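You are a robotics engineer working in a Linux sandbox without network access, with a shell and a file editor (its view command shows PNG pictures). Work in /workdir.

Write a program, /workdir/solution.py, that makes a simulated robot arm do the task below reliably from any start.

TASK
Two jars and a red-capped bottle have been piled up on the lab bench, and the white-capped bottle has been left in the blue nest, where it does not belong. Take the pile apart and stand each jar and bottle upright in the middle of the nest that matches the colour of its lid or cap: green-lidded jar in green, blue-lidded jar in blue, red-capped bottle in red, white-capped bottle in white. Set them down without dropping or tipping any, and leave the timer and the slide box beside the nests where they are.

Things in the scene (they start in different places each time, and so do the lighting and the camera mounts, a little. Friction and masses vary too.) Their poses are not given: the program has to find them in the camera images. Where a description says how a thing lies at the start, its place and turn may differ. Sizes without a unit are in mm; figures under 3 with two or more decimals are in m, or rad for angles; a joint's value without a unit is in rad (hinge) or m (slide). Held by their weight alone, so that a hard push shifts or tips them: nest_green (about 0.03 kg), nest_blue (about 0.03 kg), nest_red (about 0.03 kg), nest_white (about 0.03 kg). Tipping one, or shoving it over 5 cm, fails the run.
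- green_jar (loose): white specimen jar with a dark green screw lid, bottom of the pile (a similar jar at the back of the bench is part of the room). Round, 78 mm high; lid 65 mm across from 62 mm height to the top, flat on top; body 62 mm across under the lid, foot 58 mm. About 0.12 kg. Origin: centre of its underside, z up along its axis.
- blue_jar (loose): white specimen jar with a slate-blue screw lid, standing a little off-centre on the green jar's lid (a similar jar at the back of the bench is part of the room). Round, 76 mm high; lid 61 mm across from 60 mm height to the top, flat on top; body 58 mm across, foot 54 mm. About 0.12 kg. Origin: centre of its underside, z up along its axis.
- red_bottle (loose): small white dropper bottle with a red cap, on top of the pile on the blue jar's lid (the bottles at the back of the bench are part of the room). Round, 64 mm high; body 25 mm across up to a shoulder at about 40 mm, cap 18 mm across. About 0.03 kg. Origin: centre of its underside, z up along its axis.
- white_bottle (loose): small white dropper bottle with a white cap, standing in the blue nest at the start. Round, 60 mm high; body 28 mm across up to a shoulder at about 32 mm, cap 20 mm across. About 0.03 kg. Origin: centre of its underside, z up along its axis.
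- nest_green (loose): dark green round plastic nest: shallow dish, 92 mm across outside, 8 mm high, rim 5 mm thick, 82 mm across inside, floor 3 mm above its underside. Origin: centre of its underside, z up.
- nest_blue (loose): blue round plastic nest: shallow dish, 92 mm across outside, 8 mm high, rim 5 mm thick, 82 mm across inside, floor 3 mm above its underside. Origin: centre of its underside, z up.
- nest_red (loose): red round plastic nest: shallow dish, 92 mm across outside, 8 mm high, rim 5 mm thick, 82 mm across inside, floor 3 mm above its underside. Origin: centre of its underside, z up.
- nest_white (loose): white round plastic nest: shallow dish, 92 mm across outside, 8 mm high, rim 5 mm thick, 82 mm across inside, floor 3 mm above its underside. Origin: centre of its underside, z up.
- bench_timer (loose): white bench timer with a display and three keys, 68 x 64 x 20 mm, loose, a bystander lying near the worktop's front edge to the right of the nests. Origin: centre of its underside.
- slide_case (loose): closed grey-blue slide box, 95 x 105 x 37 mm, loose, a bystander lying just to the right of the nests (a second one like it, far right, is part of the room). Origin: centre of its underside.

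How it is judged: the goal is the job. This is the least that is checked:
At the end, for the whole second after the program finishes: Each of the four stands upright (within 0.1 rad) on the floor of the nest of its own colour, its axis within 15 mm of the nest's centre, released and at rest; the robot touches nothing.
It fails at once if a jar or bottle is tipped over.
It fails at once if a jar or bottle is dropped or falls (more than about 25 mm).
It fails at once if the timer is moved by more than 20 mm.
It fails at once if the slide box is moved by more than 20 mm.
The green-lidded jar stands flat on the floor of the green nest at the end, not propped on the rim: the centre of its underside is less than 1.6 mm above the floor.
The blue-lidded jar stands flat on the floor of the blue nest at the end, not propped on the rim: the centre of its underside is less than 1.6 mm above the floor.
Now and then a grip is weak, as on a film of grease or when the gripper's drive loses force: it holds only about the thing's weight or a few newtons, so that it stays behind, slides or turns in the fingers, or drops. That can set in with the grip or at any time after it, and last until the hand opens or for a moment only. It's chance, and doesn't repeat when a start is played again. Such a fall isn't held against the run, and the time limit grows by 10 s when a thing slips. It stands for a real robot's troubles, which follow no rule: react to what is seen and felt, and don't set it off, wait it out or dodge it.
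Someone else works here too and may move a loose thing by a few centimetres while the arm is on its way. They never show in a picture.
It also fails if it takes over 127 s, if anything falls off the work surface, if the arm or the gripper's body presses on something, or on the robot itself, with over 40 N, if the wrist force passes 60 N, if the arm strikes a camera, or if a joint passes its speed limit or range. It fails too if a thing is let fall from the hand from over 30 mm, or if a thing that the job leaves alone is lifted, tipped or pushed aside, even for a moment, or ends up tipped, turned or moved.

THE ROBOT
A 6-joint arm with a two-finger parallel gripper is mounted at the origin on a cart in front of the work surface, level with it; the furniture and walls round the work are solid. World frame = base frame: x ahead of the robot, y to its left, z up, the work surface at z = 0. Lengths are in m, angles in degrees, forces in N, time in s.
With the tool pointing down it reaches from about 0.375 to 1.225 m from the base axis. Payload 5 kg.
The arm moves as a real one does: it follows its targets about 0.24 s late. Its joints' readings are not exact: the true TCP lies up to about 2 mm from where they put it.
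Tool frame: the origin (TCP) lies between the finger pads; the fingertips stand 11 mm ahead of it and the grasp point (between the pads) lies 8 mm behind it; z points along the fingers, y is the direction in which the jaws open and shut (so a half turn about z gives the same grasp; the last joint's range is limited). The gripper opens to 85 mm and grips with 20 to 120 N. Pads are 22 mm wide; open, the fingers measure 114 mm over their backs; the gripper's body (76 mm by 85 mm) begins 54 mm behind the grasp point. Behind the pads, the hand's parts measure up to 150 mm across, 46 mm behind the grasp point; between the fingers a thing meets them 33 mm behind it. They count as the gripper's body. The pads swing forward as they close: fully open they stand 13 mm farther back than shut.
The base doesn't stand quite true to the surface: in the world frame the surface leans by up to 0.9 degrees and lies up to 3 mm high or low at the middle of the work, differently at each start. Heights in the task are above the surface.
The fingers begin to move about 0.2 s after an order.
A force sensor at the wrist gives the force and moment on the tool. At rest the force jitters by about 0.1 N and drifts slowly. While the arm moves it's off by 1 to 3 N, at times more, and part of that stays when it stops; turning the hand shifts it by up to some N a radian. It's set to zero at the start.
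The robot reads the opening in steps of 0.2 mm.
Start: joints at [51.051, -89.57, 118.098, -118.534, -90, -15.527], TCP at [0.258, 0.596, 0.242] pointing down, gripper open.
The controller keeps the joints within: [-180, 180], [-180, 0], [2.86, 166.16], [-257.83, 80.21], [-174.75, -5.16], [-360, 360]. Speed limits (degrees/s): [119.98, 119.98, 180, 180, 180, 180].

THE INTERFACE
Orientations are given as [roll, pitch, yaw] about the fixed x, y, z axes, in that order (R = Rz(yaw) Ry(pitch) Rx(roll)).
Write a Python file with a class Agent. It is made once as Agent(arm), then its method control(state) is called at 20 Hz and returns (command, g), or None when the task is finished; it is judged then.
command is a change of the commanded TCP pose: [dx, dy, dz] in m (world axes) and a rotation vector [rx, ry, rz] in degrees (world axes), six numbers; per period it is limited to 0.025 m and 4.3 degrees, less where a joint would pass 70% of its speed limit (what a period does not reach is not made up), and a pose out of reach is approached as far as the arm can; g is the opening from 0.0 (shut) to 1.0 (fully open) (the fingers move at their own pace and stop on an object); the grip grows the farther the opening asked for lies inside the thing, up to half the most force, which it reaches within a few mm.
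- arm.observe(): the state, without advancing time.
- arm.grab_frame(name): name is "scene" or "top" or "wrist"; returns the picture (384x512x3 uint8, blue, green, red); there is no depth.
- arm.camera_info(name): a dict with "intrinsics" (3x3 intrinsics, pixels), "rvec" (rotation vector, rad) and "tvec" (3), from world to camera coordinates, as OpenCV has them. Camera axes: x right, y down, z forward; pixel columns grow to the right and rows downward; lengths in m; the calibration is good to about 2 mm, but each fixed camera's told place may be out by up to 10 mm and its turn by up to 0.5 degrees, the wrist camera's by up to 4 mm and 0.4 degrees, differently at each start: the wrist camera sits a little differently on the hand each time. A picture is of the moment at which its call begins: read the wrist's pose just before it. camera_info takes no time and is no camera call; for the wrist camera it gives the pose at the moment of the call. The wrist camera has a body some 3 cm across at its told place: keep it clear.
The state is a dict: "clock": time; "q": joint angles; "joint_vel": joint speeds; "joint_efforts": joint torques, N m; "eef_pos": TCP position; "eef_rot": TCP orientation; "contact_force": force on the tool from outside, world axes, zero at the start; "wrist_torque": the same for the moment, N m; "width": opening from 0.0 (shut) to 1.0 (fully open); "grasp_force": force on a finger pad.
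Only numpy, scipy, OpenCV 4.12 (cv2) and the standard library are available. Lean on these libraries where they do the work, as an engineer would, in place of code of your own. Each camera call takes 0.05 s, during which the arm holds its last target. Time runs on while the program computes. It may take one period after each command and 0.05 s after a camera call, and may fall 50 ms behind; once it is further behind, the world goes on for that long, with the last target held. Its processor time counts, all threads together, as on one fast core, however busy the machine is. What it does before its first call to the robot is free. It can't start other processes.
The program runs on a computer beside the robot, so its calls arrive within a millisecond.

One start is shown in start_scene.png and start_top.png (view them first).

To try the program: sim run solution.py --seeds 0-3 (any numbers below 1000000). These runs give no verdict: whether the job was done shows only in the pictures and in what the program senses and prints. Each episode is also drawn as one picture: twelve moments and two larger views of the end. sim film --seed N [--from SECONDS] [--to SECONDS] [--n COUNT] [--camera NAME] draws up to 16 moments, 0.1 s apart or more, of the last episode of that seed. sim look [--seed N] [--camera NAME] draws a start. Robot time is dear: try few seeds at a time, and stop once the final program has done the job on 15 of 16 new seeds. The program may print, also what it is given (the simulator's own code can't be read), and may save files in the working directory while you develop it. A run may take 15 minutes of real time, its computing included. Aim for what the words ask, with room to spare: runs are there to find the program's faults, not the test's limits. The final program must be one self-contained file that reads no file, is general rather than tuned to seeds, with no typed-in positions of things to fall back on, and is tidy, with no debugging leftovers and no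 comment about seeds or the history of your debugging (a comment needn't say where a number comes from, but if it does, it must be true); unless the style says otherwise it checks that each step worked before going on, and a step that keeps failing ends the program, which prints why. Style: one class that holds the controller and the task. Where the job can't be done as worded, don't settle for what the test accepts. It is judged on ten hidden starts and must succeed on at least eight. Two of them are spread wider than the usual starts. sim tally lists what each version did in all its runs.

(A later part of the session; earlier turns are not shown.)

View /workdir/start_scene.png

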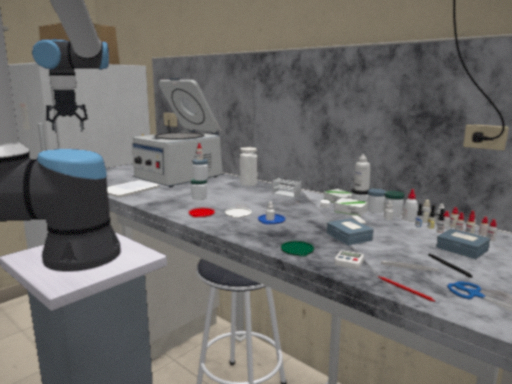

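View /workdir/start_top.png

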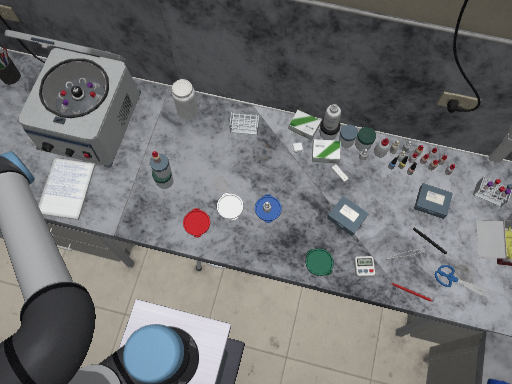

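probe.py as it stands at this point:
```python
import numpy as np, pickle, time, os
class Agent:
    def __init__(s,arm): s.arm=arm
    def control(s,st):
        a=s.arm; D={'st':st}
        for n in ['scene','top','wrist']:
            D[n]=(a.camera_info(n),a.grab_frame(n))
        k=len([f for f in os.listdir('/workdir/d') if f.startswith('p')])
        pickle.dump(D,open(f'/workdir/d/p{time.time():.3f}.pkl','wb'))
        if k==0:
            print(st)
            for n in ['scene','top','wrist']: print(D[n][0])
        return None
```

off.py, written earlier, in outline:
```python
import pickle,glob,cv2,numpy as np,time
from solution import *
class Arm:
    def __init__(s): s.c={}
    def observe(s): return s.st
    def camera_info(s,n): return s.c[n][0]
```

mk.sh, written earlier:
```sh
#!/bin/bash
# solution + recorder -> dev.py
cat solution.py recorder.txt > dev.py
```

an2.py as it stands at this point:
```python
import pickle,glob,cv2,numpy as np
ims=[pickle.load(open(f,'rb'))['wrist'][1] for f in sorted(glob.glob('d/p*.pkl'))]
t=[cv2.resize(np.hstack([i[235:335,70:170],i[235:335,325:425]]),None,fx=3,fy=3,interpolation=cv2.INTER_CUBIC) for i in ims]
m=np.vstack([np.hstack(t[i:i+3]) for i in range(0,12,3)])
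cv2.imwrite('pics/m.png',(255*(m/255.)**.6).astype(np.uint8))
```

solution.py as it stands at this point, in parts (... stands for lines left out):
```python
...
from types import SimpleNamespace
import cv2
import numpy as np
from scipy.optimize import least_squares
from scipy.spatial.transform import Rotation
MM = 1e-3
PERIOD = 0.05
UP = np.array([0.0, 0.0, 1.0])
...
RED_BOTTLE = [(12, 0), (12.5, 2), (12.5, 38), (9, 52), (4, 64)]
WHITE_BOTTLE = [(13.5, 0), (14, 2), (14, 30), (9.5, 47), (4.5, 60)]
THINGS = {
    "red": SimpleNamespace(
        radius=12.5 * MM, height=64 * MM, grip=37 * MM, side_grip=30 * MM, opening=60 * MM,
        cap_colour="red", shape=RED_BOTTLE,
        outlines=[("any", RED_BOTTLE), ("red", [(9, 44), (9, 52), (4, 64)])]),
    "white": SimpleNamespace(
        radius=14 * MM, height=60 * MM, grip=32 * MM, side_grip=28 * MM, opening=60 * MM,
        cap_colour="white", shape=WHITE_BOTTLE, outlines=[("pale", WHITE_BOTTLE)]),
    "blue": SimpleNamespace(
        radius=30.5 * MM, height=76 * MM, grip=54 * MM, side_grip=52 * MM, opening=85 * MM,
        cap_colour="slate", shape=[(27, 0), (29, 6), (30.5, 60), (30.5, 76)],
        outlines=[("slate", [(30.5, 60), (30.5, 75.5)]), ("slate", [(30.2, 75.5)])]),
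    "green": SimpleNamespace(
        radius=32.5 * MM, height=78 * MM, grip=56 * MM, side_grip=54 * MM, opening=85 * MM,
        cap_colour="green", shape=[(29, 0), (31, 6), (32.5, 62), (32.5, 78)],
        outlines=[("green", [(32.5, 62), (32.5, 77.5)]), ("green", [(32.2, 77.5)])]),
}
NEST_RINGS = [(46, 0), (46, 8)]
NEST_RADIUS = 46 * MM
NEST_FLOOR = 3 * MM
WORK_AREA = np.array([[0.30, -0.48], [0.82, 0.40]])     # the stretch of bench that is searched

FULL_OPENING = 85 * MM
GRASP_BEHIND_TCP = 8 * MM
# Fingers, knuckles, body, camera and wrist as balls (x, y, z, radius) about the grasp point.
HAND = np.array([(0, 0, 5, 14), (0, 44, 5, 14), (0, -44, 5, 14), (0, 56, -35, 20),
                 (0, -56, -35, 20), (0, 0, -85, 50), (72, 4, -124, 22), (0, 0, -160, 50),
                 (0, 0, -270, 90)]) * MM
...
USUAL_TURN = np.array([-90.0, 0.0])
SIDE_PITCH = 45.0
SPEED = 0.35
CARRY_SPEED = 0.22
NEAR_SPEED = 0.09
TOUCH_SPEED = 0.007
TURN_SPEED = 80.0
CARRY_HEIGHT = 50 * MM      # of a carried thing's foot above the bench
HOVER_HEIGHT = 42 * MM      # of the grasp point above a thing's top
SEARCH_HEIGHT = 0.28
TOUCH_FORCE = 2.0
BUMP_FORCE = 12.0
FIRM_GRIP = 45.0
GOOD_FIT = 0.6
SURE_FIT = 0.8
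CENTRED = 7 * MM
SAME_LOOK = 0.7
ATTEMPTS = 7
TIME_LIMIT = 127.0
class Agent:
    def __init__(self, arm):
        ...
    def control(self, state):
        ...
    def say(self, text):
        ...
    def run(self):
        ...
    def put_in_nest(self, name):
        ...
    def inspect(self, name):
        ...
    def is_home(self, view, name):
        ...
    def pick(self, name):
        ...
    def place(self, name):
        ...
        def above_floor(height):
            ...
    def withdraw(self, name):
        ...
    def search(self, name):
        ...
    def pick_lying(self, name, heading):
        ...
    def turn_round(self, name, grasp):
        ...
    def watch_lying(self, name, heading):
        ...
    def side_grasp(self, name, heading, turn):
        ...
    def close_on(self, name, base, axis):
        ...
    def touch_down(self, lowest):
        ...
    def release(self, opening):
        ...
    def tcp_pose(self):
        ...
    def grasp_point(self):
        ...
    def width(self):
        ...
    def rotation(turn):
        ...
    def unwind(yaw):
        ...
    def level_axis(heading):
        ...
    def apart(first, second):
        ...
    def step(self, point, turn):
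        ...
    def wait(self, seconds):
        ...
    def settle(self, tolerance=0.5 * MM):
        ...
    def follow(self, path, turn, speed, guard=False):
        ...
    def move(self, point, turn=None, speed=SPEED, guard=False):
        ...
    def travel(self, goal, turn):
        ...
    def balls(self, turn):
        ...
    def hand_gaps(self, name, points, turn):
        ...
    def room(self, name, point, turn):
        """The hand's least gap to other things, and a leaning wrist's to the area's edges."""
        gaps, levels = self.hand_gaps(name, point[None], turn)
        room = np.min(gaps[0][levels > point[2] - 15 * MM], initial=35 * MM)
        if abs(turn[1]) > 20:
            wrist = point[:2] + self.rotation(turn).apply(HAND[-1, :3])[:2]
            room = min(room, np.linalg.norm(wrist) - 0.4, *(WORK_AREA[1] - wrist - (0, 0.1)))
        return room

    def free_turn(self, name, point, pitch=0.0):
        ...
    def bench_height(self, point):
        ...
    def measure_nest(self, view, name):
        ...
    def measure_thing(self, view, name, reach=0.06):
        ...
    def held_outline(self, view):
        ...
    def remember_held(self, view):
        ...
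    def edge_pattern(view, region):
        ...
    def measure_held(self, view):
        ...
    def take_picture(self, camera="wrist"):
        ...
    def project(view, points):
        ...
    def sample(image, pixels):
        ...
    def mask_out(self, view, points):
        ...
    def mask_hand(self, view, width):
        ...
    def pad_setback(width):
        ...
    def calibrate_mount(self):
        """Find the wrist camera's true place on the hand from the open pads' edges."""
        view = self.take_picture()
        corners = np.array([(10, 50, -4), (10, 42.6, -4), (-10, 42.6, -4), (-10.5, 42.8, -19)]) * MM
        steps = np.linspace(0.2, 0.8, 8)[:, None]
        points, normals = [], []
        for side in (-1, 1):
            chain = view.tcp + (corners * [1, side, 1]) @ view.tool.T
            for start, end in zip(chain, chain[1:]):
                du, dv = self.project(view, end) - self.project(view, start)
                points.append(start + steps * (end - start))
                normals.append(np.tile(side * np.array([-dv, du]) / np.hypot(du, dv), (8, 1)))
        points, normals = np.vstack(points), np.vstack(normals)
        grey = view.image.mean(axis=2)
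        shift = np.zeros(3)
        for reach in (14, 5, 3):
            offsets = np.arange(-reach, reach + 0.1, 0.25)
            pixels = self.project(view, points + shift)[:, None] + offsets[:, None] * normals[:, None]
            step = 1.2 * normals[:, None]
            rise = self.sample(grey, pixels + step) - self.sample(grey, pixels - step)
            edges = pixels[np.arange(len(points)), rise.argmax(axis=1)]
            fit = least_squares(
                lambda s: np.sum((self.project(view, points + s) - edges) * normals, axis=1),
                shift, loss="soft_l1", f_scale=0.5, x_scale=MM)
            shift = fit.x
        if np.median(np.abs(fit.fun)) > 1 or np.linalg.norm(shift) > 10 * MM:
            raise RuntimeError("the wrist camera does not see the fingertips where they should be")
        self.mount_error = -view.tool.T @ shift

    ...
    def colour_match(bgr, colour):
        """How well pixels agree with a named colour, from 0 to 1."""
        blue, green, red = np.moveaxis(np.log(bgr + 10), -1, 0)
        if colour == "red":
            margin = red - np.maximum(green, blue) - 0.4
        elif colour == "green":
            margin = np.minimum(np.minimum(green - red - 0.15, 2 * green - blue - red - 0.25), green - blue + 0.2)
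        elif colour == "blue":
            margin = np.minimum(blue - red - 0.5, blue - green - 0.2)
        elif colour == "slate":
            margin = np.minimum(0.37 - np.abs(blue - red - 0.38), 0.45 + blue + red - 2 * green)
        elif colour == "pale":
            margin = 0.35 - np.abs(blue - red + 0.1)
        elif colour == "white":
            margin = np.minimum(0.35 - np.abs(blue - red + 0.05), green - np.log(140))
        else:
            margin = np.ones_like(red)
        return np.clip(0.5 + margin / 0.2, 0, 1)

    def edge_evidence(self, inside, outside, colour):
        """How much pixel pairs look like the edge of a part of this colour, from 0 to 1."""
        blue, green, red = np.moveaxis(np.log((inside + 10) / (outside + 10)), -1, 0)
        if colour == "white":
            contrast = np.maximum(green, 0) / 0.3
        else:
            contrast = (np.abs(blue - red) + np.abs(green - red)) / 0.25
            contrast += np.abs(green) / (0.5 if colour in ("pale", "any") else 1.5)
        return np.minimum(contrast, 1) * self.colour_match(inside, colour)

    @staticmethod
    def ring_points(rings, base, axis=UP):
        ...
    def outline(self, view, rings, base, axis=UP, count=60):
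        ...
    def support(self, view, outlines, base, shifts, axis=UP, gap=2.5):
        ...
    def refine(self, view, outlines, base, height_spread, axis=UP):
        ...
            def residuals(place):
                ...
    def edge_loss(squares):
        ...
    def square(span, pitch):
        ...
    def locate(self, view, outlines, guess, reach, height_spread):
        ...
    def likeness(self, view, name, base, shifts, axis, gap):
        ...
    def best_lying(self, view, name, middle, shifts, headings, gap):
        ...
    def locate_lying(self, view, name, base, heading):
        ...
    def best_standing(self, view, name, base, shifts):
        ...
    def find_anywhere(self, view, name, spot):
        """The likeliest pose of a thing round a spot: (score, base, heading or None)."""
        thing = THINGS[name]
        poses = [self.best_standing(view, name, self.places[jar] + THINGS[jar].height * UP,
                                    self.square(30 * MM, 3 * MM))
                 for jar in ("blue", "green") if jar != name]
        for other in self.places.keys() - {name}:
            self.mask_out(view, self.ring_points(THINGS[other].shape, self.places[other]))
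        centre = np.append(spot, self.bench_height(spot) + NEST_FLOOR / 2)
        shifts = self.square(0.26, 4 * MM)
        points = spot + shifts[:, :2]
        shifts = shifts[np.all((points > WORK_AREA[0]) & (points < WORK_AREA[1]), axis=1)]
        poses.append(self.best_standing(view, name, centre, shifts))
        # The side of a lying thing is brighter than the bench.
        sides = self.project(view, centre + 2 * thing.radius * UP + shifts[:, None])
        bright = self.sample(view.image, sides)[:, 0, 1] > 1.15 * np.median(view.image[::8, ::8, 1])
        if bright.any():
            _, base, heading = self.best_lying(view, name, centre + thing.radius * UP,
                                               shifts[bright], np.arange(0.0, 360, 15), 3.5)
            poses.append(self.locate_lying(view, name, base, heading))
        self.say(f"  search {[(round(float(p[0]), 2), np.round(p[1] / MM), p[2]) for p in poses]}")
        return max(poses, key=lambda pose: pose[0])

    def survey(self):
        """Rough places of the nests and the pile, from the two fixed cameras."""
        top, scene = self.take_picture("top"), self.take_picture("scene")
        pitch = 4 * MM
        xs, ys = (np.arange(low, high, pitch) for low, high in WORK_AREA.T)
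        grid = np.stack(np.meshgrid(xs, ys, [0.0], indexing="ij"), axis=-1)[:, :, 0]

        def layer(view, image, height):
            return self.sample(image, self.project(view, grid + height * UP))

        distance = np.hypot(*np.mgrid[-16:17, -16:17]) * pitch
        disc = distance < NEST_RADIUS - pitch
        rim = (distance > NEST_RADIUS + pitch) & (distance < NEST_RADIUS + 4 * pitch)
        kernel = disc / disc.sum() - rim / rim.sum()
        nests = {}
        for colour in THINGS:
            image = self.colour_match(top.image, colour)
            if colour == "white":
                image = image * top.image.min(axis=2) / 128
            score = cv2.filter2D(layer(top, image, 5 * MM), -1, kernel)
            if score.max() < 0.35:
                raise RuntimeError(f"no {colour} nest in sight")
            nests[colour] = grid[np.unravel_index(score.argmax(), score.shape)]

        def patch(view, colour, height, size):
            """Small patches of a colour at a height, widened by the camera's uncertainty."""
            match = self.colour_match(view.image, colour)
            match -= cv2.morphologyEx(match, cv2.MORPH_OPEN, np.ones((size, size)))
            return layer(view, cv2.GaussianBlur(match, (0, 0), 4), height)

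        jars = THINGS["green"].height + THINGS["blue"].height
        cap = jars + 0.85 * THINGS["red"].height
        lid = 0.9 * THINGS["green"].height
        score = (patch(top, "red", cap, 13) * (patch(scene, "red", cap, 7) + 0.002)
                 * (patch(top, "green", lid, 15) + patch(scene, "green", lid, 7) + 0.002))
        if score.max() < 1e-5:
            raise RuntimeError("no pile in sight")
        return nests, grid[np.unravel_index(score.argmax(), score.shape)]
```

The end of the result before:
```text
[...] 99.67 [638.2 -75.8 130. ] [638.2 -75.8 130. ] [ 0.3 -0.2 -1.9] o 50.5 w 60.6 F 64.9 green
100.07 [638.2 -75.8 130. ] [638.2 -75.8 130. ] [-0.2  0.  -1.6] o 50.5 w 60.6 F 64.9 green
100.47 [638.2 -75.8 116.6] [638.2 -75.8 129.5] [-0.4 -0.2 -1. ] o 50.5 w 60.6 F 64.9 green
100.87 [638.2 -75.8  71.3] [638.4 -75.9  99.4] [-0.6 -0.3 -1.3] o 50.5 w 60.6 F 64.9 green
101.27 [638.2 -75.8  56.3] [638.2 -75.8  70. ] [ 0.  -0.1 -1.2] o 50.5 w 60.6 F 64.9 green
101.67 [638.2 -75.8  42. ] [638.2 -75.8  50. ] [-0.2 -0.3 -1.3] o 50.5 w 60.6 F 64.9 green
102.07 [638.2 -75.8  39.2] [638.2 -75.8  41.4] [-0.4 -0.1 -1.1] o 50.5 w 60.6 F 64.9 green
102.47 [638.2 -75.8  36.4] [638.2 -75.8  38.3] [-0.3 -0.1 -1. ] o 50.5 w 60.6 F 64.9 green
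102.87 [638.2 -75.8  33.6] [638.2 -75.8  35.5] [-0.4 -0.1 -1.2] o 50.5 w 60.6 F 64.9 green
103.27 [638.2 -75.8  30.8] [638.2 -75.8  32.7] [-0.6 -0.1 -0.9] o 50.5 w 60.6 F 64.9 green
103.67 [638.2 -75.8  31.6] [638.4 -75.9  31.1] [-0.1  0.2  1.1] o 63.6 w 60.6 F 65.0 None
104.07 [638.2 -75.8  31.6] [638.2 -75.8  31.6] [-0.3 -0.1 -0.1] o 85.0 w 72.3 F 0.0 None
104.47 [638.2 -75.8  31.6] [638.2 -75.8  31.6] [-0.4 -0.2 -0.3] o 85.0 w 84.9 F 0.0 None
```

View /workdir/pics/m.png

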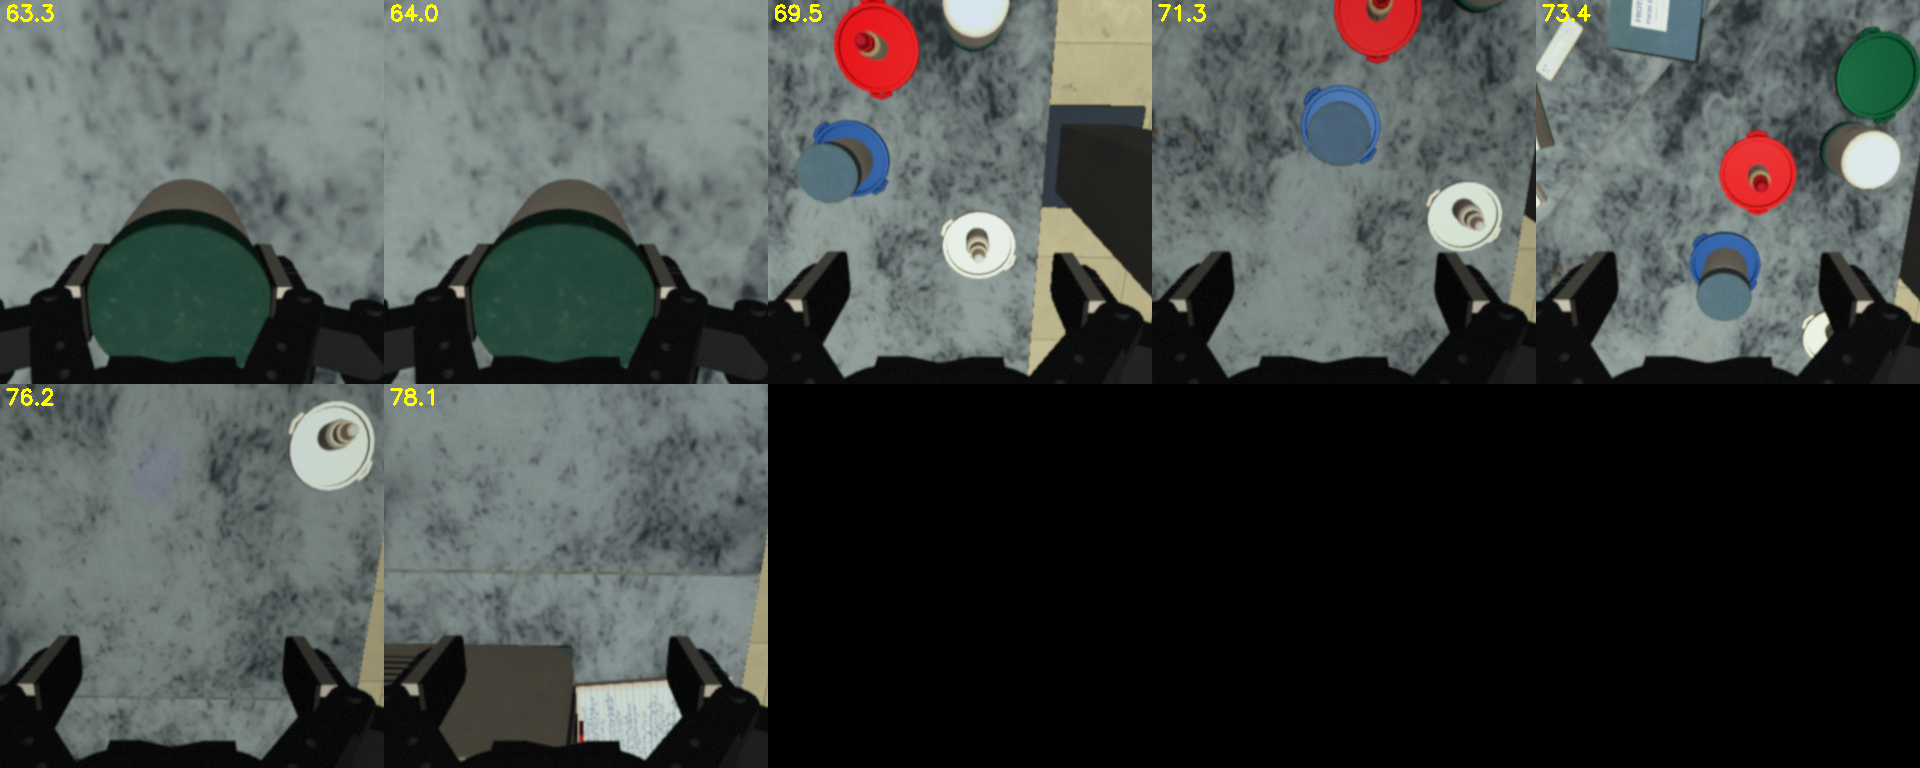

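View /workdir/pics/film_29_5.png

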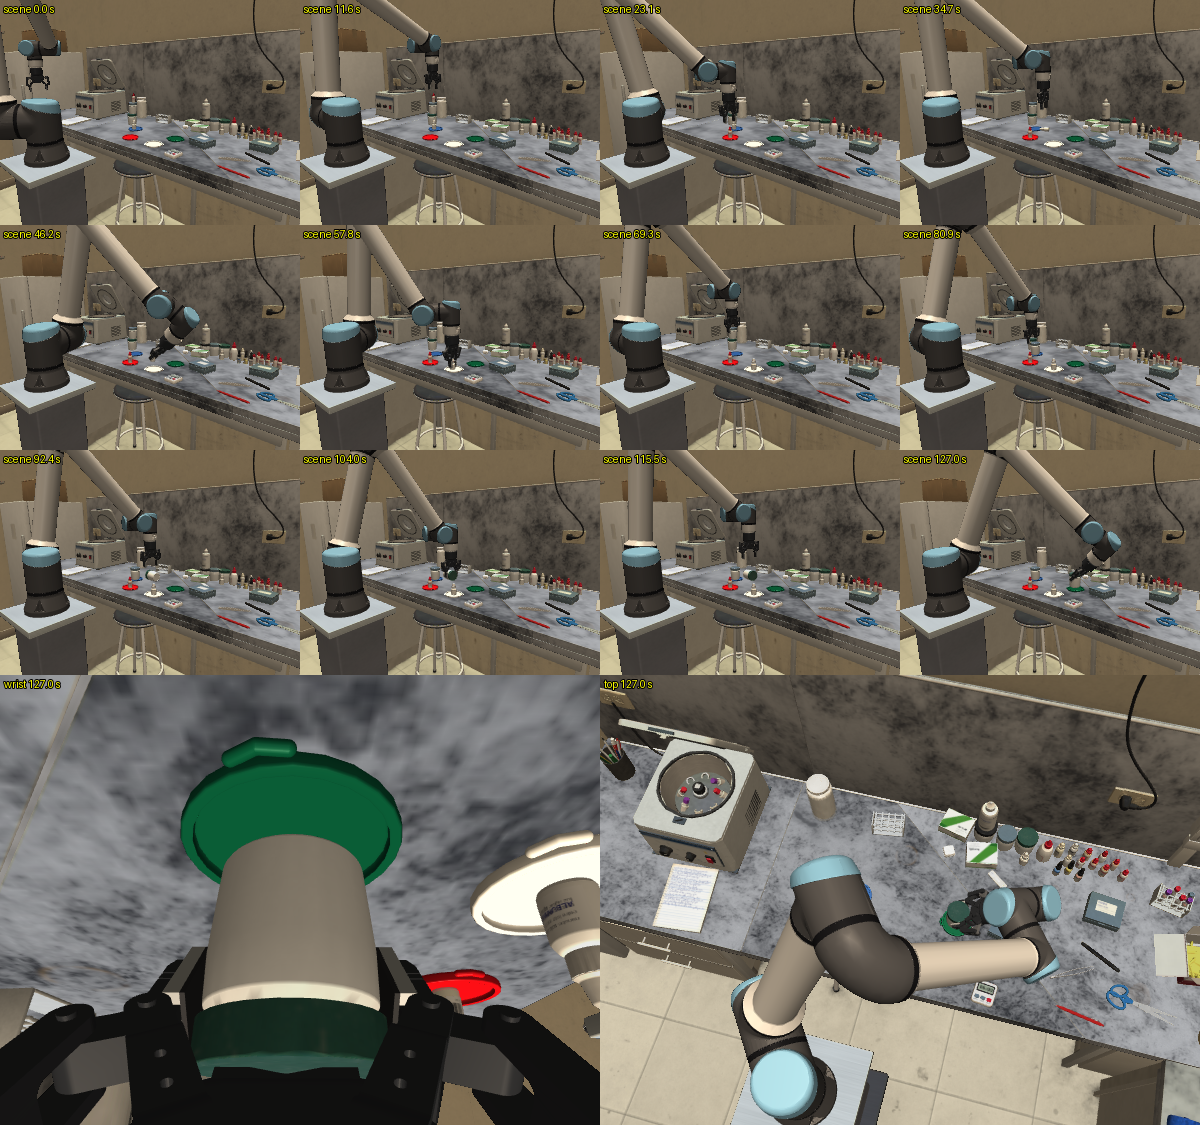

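```bash
cd /workdir; python3 - <<'E'
s=open('solution.py').read()
def R(a,b):
    global s
    assert a in s,a
    s=s.replace(a,b)
R('''        poses = [self.best_standing(view, name, self.places[jar] + THINGS[jar].height * UP,
                                    self.square(30 * MM, 3 * MM))
                 for jar in ("blue", "green") if jar != name]
''','''        jars = [jar for jar in ("blue", "green") if jar != name]
        if self.apart(self.places["blue"], self.places["green"]) < 40 * MM:
            jars = jars[:1]
        poses = [self.best_standing(view, name, self.places[jar] + THINGS[jar].height * UP,
                                    self.square(30 * MM, 3 * MM)) for jar in jars]
''')
R("[[0.30, -0.48], [0.82, 0.40]]","[[0.30, -0.54], [0.82, 0.44]]")
R("room = min(room, np.linalg.norm(wrist) - 0.4, *(WORK_AREA[1] - wrist - (0, 0.1)))","""room = min(room, np.linalg.norm(wrist) - 0.4, WORK_AREA[1, 0] - wrist[0],
                       0.35 - abs(wrist[1] - WORK_AREA[:, 1].mean()))""")
open('solution.py','w').write(s)
E
sed -i "s/if k==0/if k==-1/" probe.py; sim run probe.py --seeds 100-129 | tail -1
cat > off5.py <<'E'
from off import *
import re,solution
src=open('solution.py').read()
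src=src.replace("            if score.max() < 0.35:","            self.m.append(two(score))\n            if score.max() < 0.35:").replace("        if score.max() < 1e-5:","        self.m.append(two(score*1000))\n        if score.max() < 1e-5:").replace("        if np.median(np.abs(fit.fun)) > 1","        self.m=['%.2f'%np.median(np.abs(fit.fun))]\n        if np.median(np.abs(fit.fun)) > 1")
def two(s):
    s=s.copy(); i,j=np.unravel_index(s.argmax(),s.shape); m=s.max(); s[max(i-15,0):i+15,max(j-15,0):j+15]=0; return '%.2f/%.2f'%(m,s.max())
G={'two':two}; exec(src,G); T=[]
for f in sorted(glob.glob('d/p*.pkl')):
    D=pickle.load(open(f,'rb')); arm=Arm(); arm.st=D['st']; arm.c=D
    a=G['Agent'](arm); a.calibrate_mount(); n,p=a.survey(); P=np.array(list(n.values()))
    v=a.take_picture('top'); w=a.sample(v.image,a.project(v,n['white'][None,None]))[0,0]
    print(*a.m,(a.mount_error*1e3).round(1),p[:2],P.min(0)[:2],P.max(0)[:2],np.linalg.norm(P-p,axis=1).min().round(3),w.round())
    im=D['top'][1].copy()
    for k,q in list(n.items())+[('pile',p)]: cv2.putText(im,k[0],tuple((a.project(v,q)+[-4,4]).astype(int)),0,.5,(0,200,255),2)
    T.append(im[110:310,110:400])
cv2.imwrite('pics/m.png',np.vstack([np.hstack(T[i:i+6]) for i in range(12,42,6)]))
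E
python3 off5.py
```

View /workdir/pics/m.png

```text
30 run
0.20 0.96/0.08 0.90/0.61 0.81/0.07 0.96/0.24 11.24/0.04 [ 3.  -0.3 -1.1] [0.576 0.292] [ 0.488 -0.236] [0.652 0.06 ] 0.244 [236. 244. 245.]
0.25 0.98/0.07 0.93/0.70 0.82/0.09 0.97/0.31 20.15/0.03 [-0.1  0.1  1.2] [0.388 0.192] [ 0.444 -0.368] [0.708 0.004] 0.203 [235. 240. 243.]
0.27 0.98/0.08 1.12/0.64 0.82/0.06 0.97/0.45 9.14/0.03 [1.7 2.9 0.1] [0.592 0.148] [ 0.4   -0.284] [0.692 0.048] 0.141 [218. 233. 238.]
0.32 0.98/0.08 1.18/0.65 0.81/0.10 0.97/0.25 8.52/0.05 [ 2.2 -1.   0.7] [0.64  0.068] [ 0.42  -0.308] [0.712 0.004] 0.096 [232. 239. 242.]
0.27 0.98/0.07 1.12/0.75 0.81/0.06 0.98/0.45 8.51/0.03 [-0.6  0.2 -3.6] [0.584 0.044] [ 0.408 -0.352] [ 0.604 -0.064] 0.161 [240. 237. 234.]
0.25 0.97/0.06 1.32/0.65 0.78/0.10 0.97/0.32 8.55/0.01 [ 0.2 -1.   2.4] [0.56 0.1 ] [ 0.444 -0.308] [ 0.644 -0.084] 0.202 [228. 224. 221.]
0.26 0.98/0.13 1.73/0.69 0.79/0.07 0.99/0.37 16.32/0.04 [-2.7 -0.7 -2.2] [0.668 0.108] [ 0.436 -0.304] [0.588 0.008] 0.128 [243. 236. 232.]
0.26 0.98/0.07 1.49/0.69 0.80/0.10 0.97/0.28 12.59/0.12 [0.3 1.3 0.4] [0.492 0.164] [ 0.488 -0.348] [ 0.644 -0.02 ] 0.184 [238. 235. 233.]
0.27 0.98/0.07 1.14/0.58 0.79/0.05 0.97/0.32 15.16/0.03 [1.1 1.6 0.3] [0.472 0.152] [ 0.396 -0.368] [ 0.564 -0.072] 0.229 [235. 243. 238.]
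0.29 0.97/0.08 1.05/0.67 0.81/0.08 0.97/0.36 4.64/0.03 [ 2.6  2.7 -2.3] [0.564 0.292] [ 0.448 -0.3  ] [ 0.624 -0.036] 0.331 [227. 237. 243.]
0.20 0.97/0.08 1.59/0.73 0.77/0.08 0.98/0.21 9.18/0.03 [ 0.  -1.4  0.3] [0.516 0.28 ] [ 0.472 -0.364] [ 0.72  -0.012] 0.292 [240. 235. 232.]
0.23 0.98/0.08 1.52/0.74 0.82/0.06 0.98/0.46 12.94/1.30 [ 3.  -0.9 -2. ] [0.548 0.06 ] [ 0.412 -0.392] [ 0.544 -0.024] 0.097 [223. 231. 235.]
0.26 0.97/0.07 1.06/0.72 0.82/0.05 0.97/0.29 8.67/0.04 [ 1.8 -0.1  0.7] [0.448 0.268] [ 0.432 -0.384] [ 0.696 -0.008] 0.371 [246. 243. 241.]
0.22 0.97/0.07 1.25/0.75 0.79/0.07 0.98/0.22 21.35/0.07 [-1.4  0.8 -4.3] [0.492 0.16 ] [ 0.524 -0.292] [0.696 0.02 ] 0.247 [237. 243. 244.]
0.25 0.98/0.08 1.01/0.71 0.80/0.07 0.98/0.31 4.84/0.05 [ 1.6 -1.4 -0.9] [0.448 0.248] [ 0.428 -0.236] [0.652 0.024] 0.225 [239. 237. 236.]
0.25 0.99/0.06 1.45/0.71 0.79/0.06 0.98/0.40 13.83/0.00 [ 2.6  0.7 -0.3] [0.516 0.056] [ 0.432 -0.384] [ 0.64  -0.136] 0.21 [248. 244. 240.]
0.21 0.97/0.07 1.19/0.73 0.79/0.10 0.97/0.33 16.48/0.03 [-0.2 -0.2  0.7] [0.528 0.068] [ 0.448 -0.392] [ 0.692 -0.088] 0.175 [239. 241. 238.]
0.23 0.98/0.08 0.72/0.71 0.80/0.07 0.97/0.45 9.00/0.04 [2.  1.3 0.2] [0.532 0.184] [ 0.412 -0.268] [ 0.648 -0.004] 0.223 [235. 241. 243.]
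0.36 0.98/0.08 0.82/0.80 0.82/0.05 0.98/0.23 9.19/0.02 [-0.7 -3.3  0. ] [0.584 0.248] [ 0.408 -0.384] [0.66  0.004] 0.244 [247. 244. 242.]
0.35 0.99/0.07 1.76/0.73 0.82/0.05 0.98/0.40 6.94/0.05 [ 0.1 -0.8 -2.1] [0.472 0.08 ] [ 0.424 -0.34 ] [ 0.624 -0.02 ] 0.128 [246. 243. 241.]
0.24 0.97/0.08 1.36/0.74 0.78/0.12 0.97/0.44 8.91/0.13 [2.2 0.2 1.3] [0.556 0.28 ] [ 0.396 -0.36 ] [ 0.664 -0.124] 0.418 [200. 217. 221.]
0.23 0.97/0.07 1.55/0.65 0.78/0.08 0.97/0.32 22.71/0.03 [ 2.9  0.7 -2.9] [0.54  0.176] [ 0.416 -0.344] [ 0.672 -0.072] 0.281 [222. 230. 231.]
0.29 0.98/0.08 1.74/0.72 0.82/0.06 0.97/0.28 14.85/0.07 [-0.9 -3.3 -0.1] [0.596 0.26 ] [ 0.436 -0.348] [ 0.56  -0.064] 0.333 [239. 235. 232.]
0.28 0.98/0.08 1.33/0.69 0.79/0.07 0.97/0.34 11.20/0.01 [ 1.4 -0.5 -0.3] [0.636 0.136] [ 0.412 -0.412] [ 0.696 -0.068] 0.213 [176. 196. 208.]
0.24 0.97/0.08 1.58/0.68 0.81/0.07 0.98/0.17 7.13/0.03 [-0.5 -2.   0. ] [0.484 0.2  ] [ 0.464 -0.188] [0.64  0.016] 0.186 [234. 227. 226.]
0.29 0.97/0.14 1.06/0.68 0.79/0.07 0.97/0.22 8.85/0.02 [-3.4 -0.  -0.6] [0.696 0.116] [ 0.424 -0.276] [0.616 0.024] 0.19 [231. 228. 227.]
0.24 0.98/0.07 1.61/0.76 0.80/0.06 0.98/0.44 19.29/0.02 [ 1.5  0.2 -2.8] [0.468 0.096] [ 0.44 -0.34] [ 0.56 -0.04] 0.164 [243. 238. 234.]
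0.24 0.97/0.07 1.13/0.76 0.81/0.07 0.97/0.40 5.91/0.03 [-1.6  0.5 -4.8] [0.576 0.212] [ 0.404 -0.34 ] [0.672 0.032] 0.212 [223. 219. 218.]
0.31 0.98/0.07 1.25/0.65 0.77/0.06 0.97/0.40 9.84/0.03 [-3.4  2.5 -1.6] [0.396 0.3  ] [ 0.404 -0.316] [ 0.652 -0.128] 0.456 [243. 239. 234.]
0.24 0.97/0.08 1.62/0.71 0.81/0.07 0.97/0.43 15.37/0.13 [-1.4  0.2 -4.2] [0.54  0.264] [ 0.42  -0.336] [0.64  0.028] 0.258 [220. 229. 232.]
0.31 0.98/0.07 0.90/0.82 0.79/0.07 0.98/0.33 4.82/0.12 [-0.4  1.7 -2. ] [0.412 0.264] [ 0.456 -0.304] [0.648 0.052] 0.217 [244. 243. 241.]
0.46 0.97/0.07 1.77/0.77 0.81/0.04 0.97/0.33 14.38/0.07 [ 3.8 -0.6  1.2] [0.524 0.056] [ 0.456 -0.328] [ 0.608 -0.052] 0.128 [242. 239. 238.]
0.28 0.98/0.07 1.29/0.85 0.81/0.07 0.98/0.35 20.36/0.00 [-0.6  2.2 -1.8] [0.48 0.08] [ 0.436 -0.34 ] [ 0.656 -0.088] 0.183 [242. 239. 237.]
0.18 0.97/0.07 1.03/0.67 0.80/0.06 0.97/0.39 16.55/0.03 [-2.4 -2.1  0.7] [0.48  0.124] [ 0.428 -0.32 ] [0.592 0.   ] 0.167 [216. 223. 224.]
0.24 0.98/0.07 1.04/0.72 0.78/0.04 0.98/0.45 19.10/0.15 [ 1.2 -0.3 -2.9] [0.38  0.252] [ 0.384 -0.26 ] [ 0.624 -0.02 ] 0.355 [247. 243. 241.]
0.29 0.97/0.08 1.12/0.76 0.82/0.06 0.97/0.20 15.36/0.02 [0.7 0.7 0.9] [0.408 0.156] [ 0.456 -0.344] [0.684 0.044] 0.236 [230. 238. 241.]
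0.31 0.97/0.09 0.75/0.72 0.79/0.07 0.97/0.24 5.66/0.07 [ 2.6 -0.  -1.9] [0.58  0.256] [ 0.488 -0.428] [0.664 0.056] 0.22 [211. 220. 216.]
0.17 0.98/0.07 0.85/0.69 0.80/0.06 0.97/0.40 6.12/0.02 [-0.2 -1.1 -0.1] [0.532 0.276] [ 0.432 -0.332] [0.708 0.012] 0.289 [246. 241. 237.]
0.29 0.97/0.07 1.70/0.70 0.82/0.06 0.98/0.34 7.06/0.11 [ 1.   1.7 -0.9] [0.476 0.276] [ 0.496 -0.368] [ 0.704 -0.064] 0.341 [231. 239. 238.]
0.26 0.97/0.08 1.11/0.72 0.79/0.07 0.97/0.20 4.21/0.18 [ 1.2  1.4 -2.2] [0.592 0.164] [ 0.508 -0.32 ] [0.66 0.02] 0.167 [237. 236. 234.]
0.23 0.98/0.07 0.98/0.62 0.80/0.05 0.97/0.34 28.68/0.02 [ 1.6  1.9 -2. ] [0.388 0.152] [ 0.396 -0.36 ] [ 0.568 -0.088] 0.295 [224. 233. 231.]
0.27 0.97/0.07 0.78/0.67 0.81/0.06 0.97/0.32 18.21/0.03 [-2.8 -1.9 -0.6] [0.536 0.208] [ 0.412 -0.54 ] [ 0.692 -0.148] 0.377 [161. 162. 162.]
```

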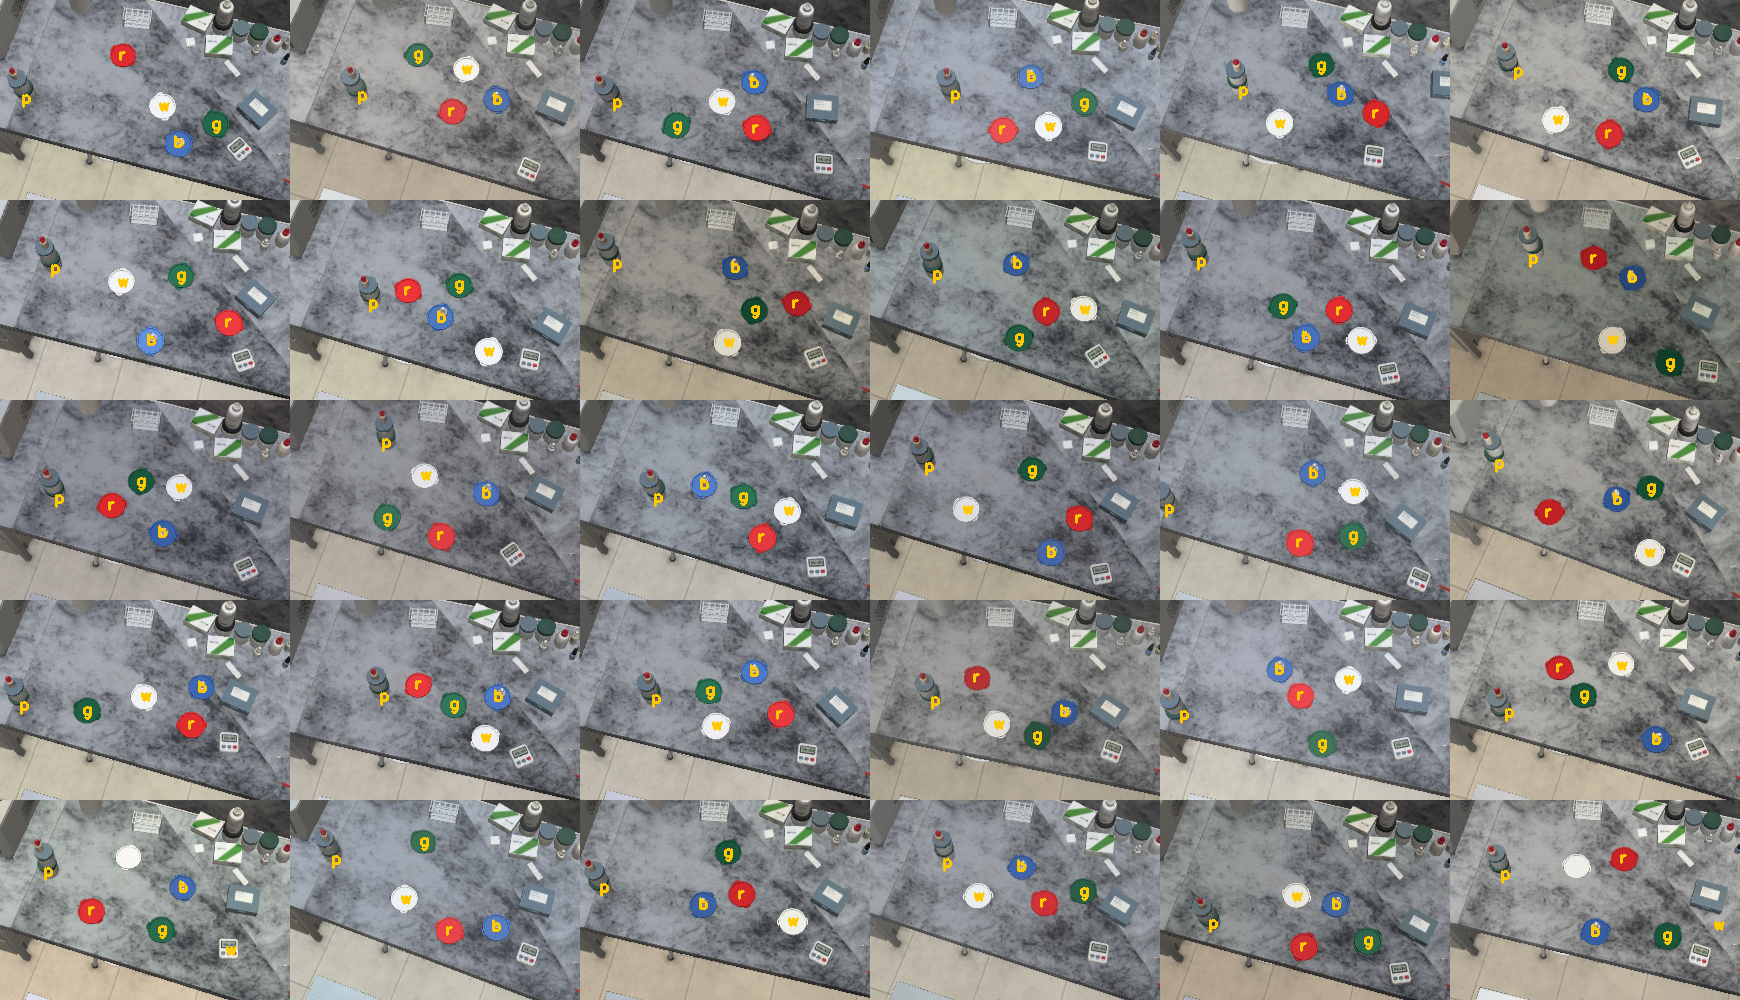

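```bash
cd /workdir; python3 - <<'E'
s=open('solution.py').read()
def R(a,b):
    global s
    assert a in s,a
    s=s.replace(a,b)
R('''        kernel = disc / disc.sum() - rim / rim.sum()
''','''        core = np.uint8(distance < NEST_RADIUS - 3 * pitch)
''')
R('''            image = self.colour_match(top.image, colour)
            if colour == "white":
                image = image * top.image.min(axis=2) / 128
            score = cv2.filter2D(layer(top, image, 5 * MM), -1, kernel)
            if score.max() < 0.35:
''','''            if colour == "white":
                plan = layer(top, np.log(top.image.mean(axis=2) + 10), 5 * MM)
                inside = cv2.erode(plan, core)
            else:
                plan = layer(top, self.colour_match(top.image, colour), 5 * MM)
                inside = cv2.filter2D(plan, -1, disc / disc.sum())
            score = inside - cv2.filter2D(plan, -1, rim / rim.sum())
            if score.max() < 0.15:
''')
R("np.log(140)","np.log(115)")
open('solution.py','w').write(s)
E
sed -i 's/0\.35:/0.15:/g' off5.py; python3 off5.py | cut -c1-62,140-
```

```text
0.20 0.96/0.08 0.48/0.16 0.81/0.07 0.96/0.24 11.24/0.04 [ 3.  
0.25 0.98/0.07 0.48/0.09 0.82/0.09 0.97/0.31 20.15/0.03 [-0.1 
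0.27 0.98/0.08 0.58/0.19 0.82/0.06 0.97/0.45 9.14/0.03 [1.7 2.
0.32 0.98/0.08 0.57/0.21 0.81/0.10 0.97/0.25 8.52/0.05 [ 2.2 -
0.27 0.98/0.07 0.53/0.15 0.81/0.06 0.98/0.45 8.51/0.03 [-0.6  ]
0.25 0.97/0.06 0.53/0.08 0.78/0.10 0.97/0.32 8.55/0.01 [ 0.2 -
0.26 0.98/0.13 0.78/0.13 0.79/0.07 0.99/0.37 16.32/0.04 [-2.7 
0.26 0.98/0.07 0.65/0.14 0.80/0.10 0.97/0.28 12.59/0.12 [0.3 1
0.27 0.98/0.07 0.54/0.11 0.79/0.05 0.97/0.32 15.16/0.03 [1.1 1
0.29 0.97/0.08 0.55/0.20 0.81/0.08 0.97/0.36 4.64/0.03 [ 2.6  ]
0.20 0.97/0.08 0.77/0.21 0.77/0.08 0.98/0.21 9.18/0.03 [ 0.  -]
0.23 0.98/0.08 0.69/0.16 0.82/0.06 0.98/0.46 12.94/1.30 [ 3.  .]
0.26 0.97/0.07 0.52/0.12 0.82/0.05 0.97/0.29 8.67/0.04 [ 1.8 -]
0.22 0.97/0.07 0.58/0.15 0.79/0.07 0.98/0.22 21.35/0.07 [-1.4 
0.25 0.98/0.08 0.49/0.12 0.80/0.07 0.98/0.31 4.84/0.05 [ 1.6 -
0.25 0.99/0.06 0.63/0.11 0.79/0.06 0.98/0.40 13.83/0.00 [ 2.6 ]
0.21 0.97/0.07 0.53/0.05 0.79/0.10 0.97/0.33 16.48/0.03 [-0.2 .]
0.23 0.98/0.08 0.42/0.14 0.80/0.07 0.97/0.45 9.00/0.04 [2.  1.
0.36 0.98/0.08 0.42/0.12 0.82/0.05 0.98/0.23 9.19/0.02 [-0.7 -
0.35 0.99/0.07 0.87/0.10 0.82/0.05 0.98/0.40 6.94/0.05 [ 0.1 -]
0.24 0.97/0.08 0.59/0.09 0.78/0.12 0.97/0.44 8.91/0.13 [2.2 0.
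0.23 0.97/0.07 0.72/0.11 0.78/0.08 0.97/0.32 22.71/0.03 [ 2.9 .]
0.29 0.98/0.08 0.91/0.16 0.82/0.06 0.97/0.28 14.85/0.07 [-0.9 .]
0.28 0.98/0.08 0.68/0.08 0.79/0.07 0.97/0.34 11.20/0.01 [ 1.4 .]
0.24 0.97/0.08 0.64/0.15 0.81/0.07 0.98/0.17 7.13/0.03 [-0.5 -
0.29 0.97/0.14 0.51/0.10 0.79/0.07 0.97/0.22 8.85/0.02 [-3.4 -
0.24 0.98/0.07 0.71/0.12 0.80/0.06 0.98/0.44 19.29/0.02 [ 1.5 
0.24 0.97/0.07 0.48/0.13 0.81/0.07 0.97/0.40 5.91/0.03 [-1.6  
0.31 0.98/0.07 0.57/0.14 0.77/0.06 0.97/0.40 9.84/0.03 [-3.4  ]
0.24 0.97/0.08 0.82/0.13 0.81/0.07 0.97/0.43 15.37/0.13 [-1.4 
0.31 0.98/0.07 0.47/0.16 0.79/0.07 0.98/0.33 4.82/0.12 [-0.4  
0.46 0.97/0.07 0.89/0.10 0.81/0.04 0.97/0.33 14.38/0.07 [ 3.8 .]
0.28 0.98/0.07 0.57/0.13 0.81/0.07 0.98/0.35 20.36/0.00 [-0.6 
0.18 0.97/0.07 0.48/0.09 0.80/0.06 0.97/0.39 16.55/0.03 [-2.4 
0.24 0.98/0.07 0.51/0.17 0.78/0.04 0.98/0.45 19.10/0.15 [ 1.2 .]
0.29 0.97/0.08 0.54/0.14 0.82/0.06 0.97/0.20 15.36/0.02 [0.7 0
0.31 0.97/0.09 0.43/0.42 0.79/0.07 0.97/0.24 5.66/0.07 [ 2.6 -
0.17 0.98/0.07 0.46/0.08 0.80/0.06 0.97/0.40 6.12/0.02 [-0.2 -
0.29 0.97/0.07 0.81/0.12 0.82/0.06 0.98/0.34 7.06/0.11 [ 1.   ]
0.26 0.97/0.08 0.51/0.10 0.79/0.07 0.97/0.20 4.21/0.18 [ 1.2  
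0.23 0.98/0.07 0.49/0.08 0.80/0.05 0.97/0.34 28.68/0.02 [ 1.6 .]
0.27 0.97/0.07 0.38/0.16 0.81/0.06 0.97/0.32 18.21/0.03 [-2.8 .]
```

```bash
cd /workdir; cat > off6.py <<'E'
from off import *
src=open('solution.py').read().replace("            if score.max() < 0.15:","            if colour=='white': self.sc=score; self.plan=plan\n            if score.max() < 0.15:")
G={}; exec(src,G)
D=pickle.load(open(sorted(glob.glob('d/p*.pkl'))[36],'rb')); arm=Arm(); arm.st=D['st']; arm.c=D
a=G['Agent'](arm); n,p=a.survey(); print(n)
cv2.imwrite('pics/m.png',cv2.resize(np.vstack([np.exp(a.plan),np.clip(a.sc*500,0,255)]).astype(np.uint8),None,fx=4,fy=4))
E
python3 off6.py
```

View /workdir/pics/m.png

```text
{'red': array([0.488, 0.056, 0.   ]), 'white': array([ 0.3  , -0.512,  0.   ]), 'blue': array([ 0.664, -0.216,  0.   ]), 'green': array([ 0.496, -0.192,  0.   ])}
```

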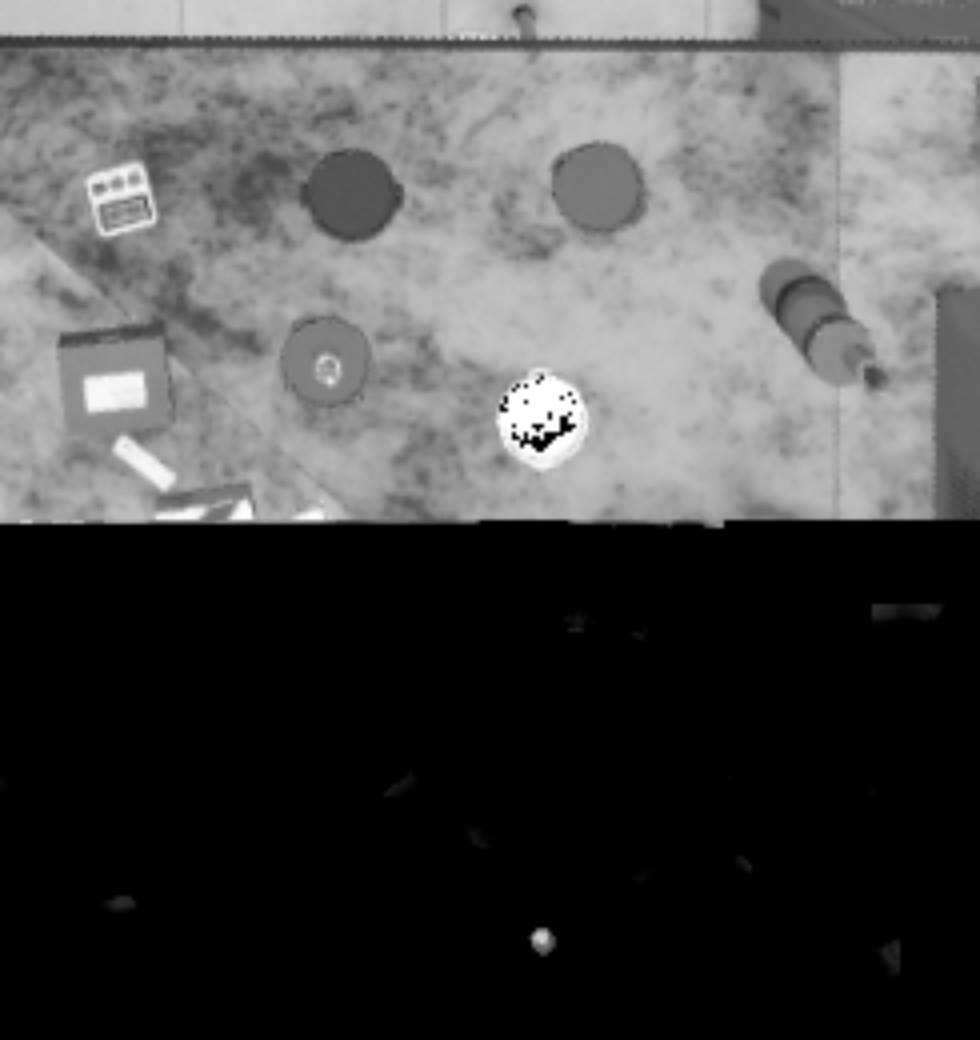

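```bash
cd /workdir; sed -i 's/inside = cv2.erode(plan, core)/inside = cv2.erode(plan, core, borderValue=0)/' solution.py; python3 off5.py | awk '{printf "%s ", $3}'; echo; ./mk.sh; sim run dev.py --seeds 0,3,11,111,124 | sed 's/array//g; s/np.float64//g' > o.txt;  grep -v -E "  nest|  thing|inhand" o.txt; grep -E "q 0\.[0-7]|F [0-4]|inhand 0\.[0-8]" o.txt
```

```text
0.48/0.16 0.48/0.09 0.58/0.19 0.57/0.21 0.53/0.09 0.53/0.08 0.78/0.10 0.65/0.09 0.54/0.11 0.55/0.20 0.77/0.21 0.69/0.16 0.52/0.12 0.58/0.11 0.49/0.12 0.63/0.11 0.53/0.05 0.42/0.09 0.42/0.12 0.87/0.10 0.59/0.09 0.72/0.11 0.91/0.16 0.68/0.08 0.64/0.15 0.51/0.10 0.71/0.12 0.48/0.13 0.57/0.14 0.82/0.13 0.47/0.16 0.89/0.10 0.57/0.12 0.48/0.09 0.51/0.17 0.54/0.11 0.42/0.10 0.46/0.08 0.81/0.12 0.51/0.10 0.49/0.08 0.38/0.10 
seed 0: ran (57.85 s)
  peaks (forces smoothed over 0.04 s; joint_speed as a share of its limit): {'wrist_N': 17.95, 'joint_speed': 0.3}
  printed:
    /workdir/d/r42865.pkl
      15.6 s  red: stands 0.5 mm from the middle of its nest
      27.6 s  white: stands 0.4 mm from the middle of its nest
      40.2 s  blue: stands 0.1 mm from the middle of its nest
      51.5 s  green: stands 0.6 mm from the middle of its nest
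      52.9 s  blue: stands 0.4 mm from the middle of its nest
      54.2 s  white: stands 0.4 mm from the middle of its nest
      55.6 s  red: stands 0.5 mm from the middle of its nest
      56.5 s  all four stand in their nests
seed 3: ran (68.8 s)
  peaks (forces smoothed over 0.04 s; joint_speed as a share of its limit): {'wrist_N': 18.91, 'joint_speed': 0.37}; upsets: ['nest_green was moved 25 mm at 9.8 s']
  printed:
    /workdir/d/r22595.pkl
      17.0 s  red: stands 1.2 mm from the middle of its nest
      29.6 s  white: stands 0.3 mm from the middle of its nest
      43.6 s  blue: stands 0.5 mm from the middle of its nest
      61.0 s  green: stands 0.5 mm from the middle of its nest
      62.8 s  blue: stands 0.4 mm from the middle of its nest
      64.4 s  white: stands 0.4 mm from the middle of its nest
      66.5 s  red: stands 1.1 mm from the middle of its nest
      67.5 s  all four stand in their nests
seed 11: ran (62.4 s)
  peaks (forces smoothed over 0.04 s; joint_speed as a share of its limit): {'wrist_N': 20.88, 'joint_speed': 0.32}
  printed:
    /workdir/d/r24332.pkl
      15.2 s  red: stands 0.8 mm from the middle of its nest
      28.7 s  white: stands 0.7 mm from the middle of its nest
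      41.9 s  blue: stands 0.1 mm from the middle of its nest
      55.0 s  green: stands 0.3 mm from the middle of its nest
      56.3 s  blue: stands 0.2 mm from the middle of its nest
      58.1 s  white: stands 0.7 mm from the middle of its nest
      60.1 s  red: stands 0.7 mm from the middle of its nest
      61.1 s  all four stand in their nests
seed 111: ran (64.2 s)
  peaks (forces smoothed over 0.04 s; joint_speed as a share of its limit): {'wrist_N': 19.64, 'joint_speed': 0.31}
  printed:
    /workdir/d/r78207.pkl
      14.8 s  red: stands 0.3 mm from the middle of its nest
      27.4 s  white: stands 0.2 mm from the middle of its nest
      41.5 s  blue: stands 1.1 mm from the middle of its nest
      56.9 s  green: stands 0.8 mm from the middle of its nest
      58.8 s  blue: stands 1.2 mm from the middle of its nest
      60.2 s  white: stands 0.4 mm from the middle of its nest
      62.0 s  red: stands 0.4 mm from the middle of its nest
      62.9 s  all four stand in their nests
seed 124: ran (65.5 s)
  peaks (forces smoothed over 0.04 s; joint_speed as a share of its limit): {'wrist_N': 13.78, 'joint_speed': 0.31}
  printed:
    /workdir/d/r32859.pkl
      15.1 s  red: stands 0.5 mm from the middle of its nest
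      29.6 s  white: stands 0.4 mm from the middle of its nest
      43.5 s  blue: stands 0.1 mm from the middle of its nest
      59.0 s  green: stands 0.2 mm from the middle of its nest
      60.3 s  blue: stands 0.1 mm from the middle of its nest
      61.8 s  white: stands 0.4 mm from the middle of its nest
      63.2 s  red: stands 0.2 mm from the middle of its nest
      64.2 s  all four stand in their nests
seed 0 drawn, picture: /workdir/pics/film_64_0.png
seed 3 drawn, picture: /workdir/pics/film_64_3.png
seed 11 drawn, picture: /workdir/pics/film_64_11.png
seed 111 drawn, picture: /workdir/pics/film_64_111.png
seed 124 drawn, picture: /workdir/pics/film_64_124.png
5 run
       5.3 s    thing blue [638.9  74.8  80.2] q 0.79 1.00
      22.4 s    inhand 0.81 w 25.2 F 60
      25.1 s    inhand 0.81 w 25.2 F 60
      26.2 s    inhand 0.80 w 25.2 F 60
       6.2 s    thing blue [569.4  71.7  71.6] q 0.75 0.94
      28.7 s    thing white [ 542.2 -392.6    0.6] q 0.76 1.00
      58.1 s    thing white [ 542.3 -392.9    0.6] q 0.77 1.00
       5.5 s    thing blue [651.6 153.8  75.5] q 0.77 0.90
      27.4 s    thing white [ 430.6 -197.8    3.9] q 0.76 1.00
      60.2 s    thing white [ 430.6 -197.9    3.8] q 0.76 1.00
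```

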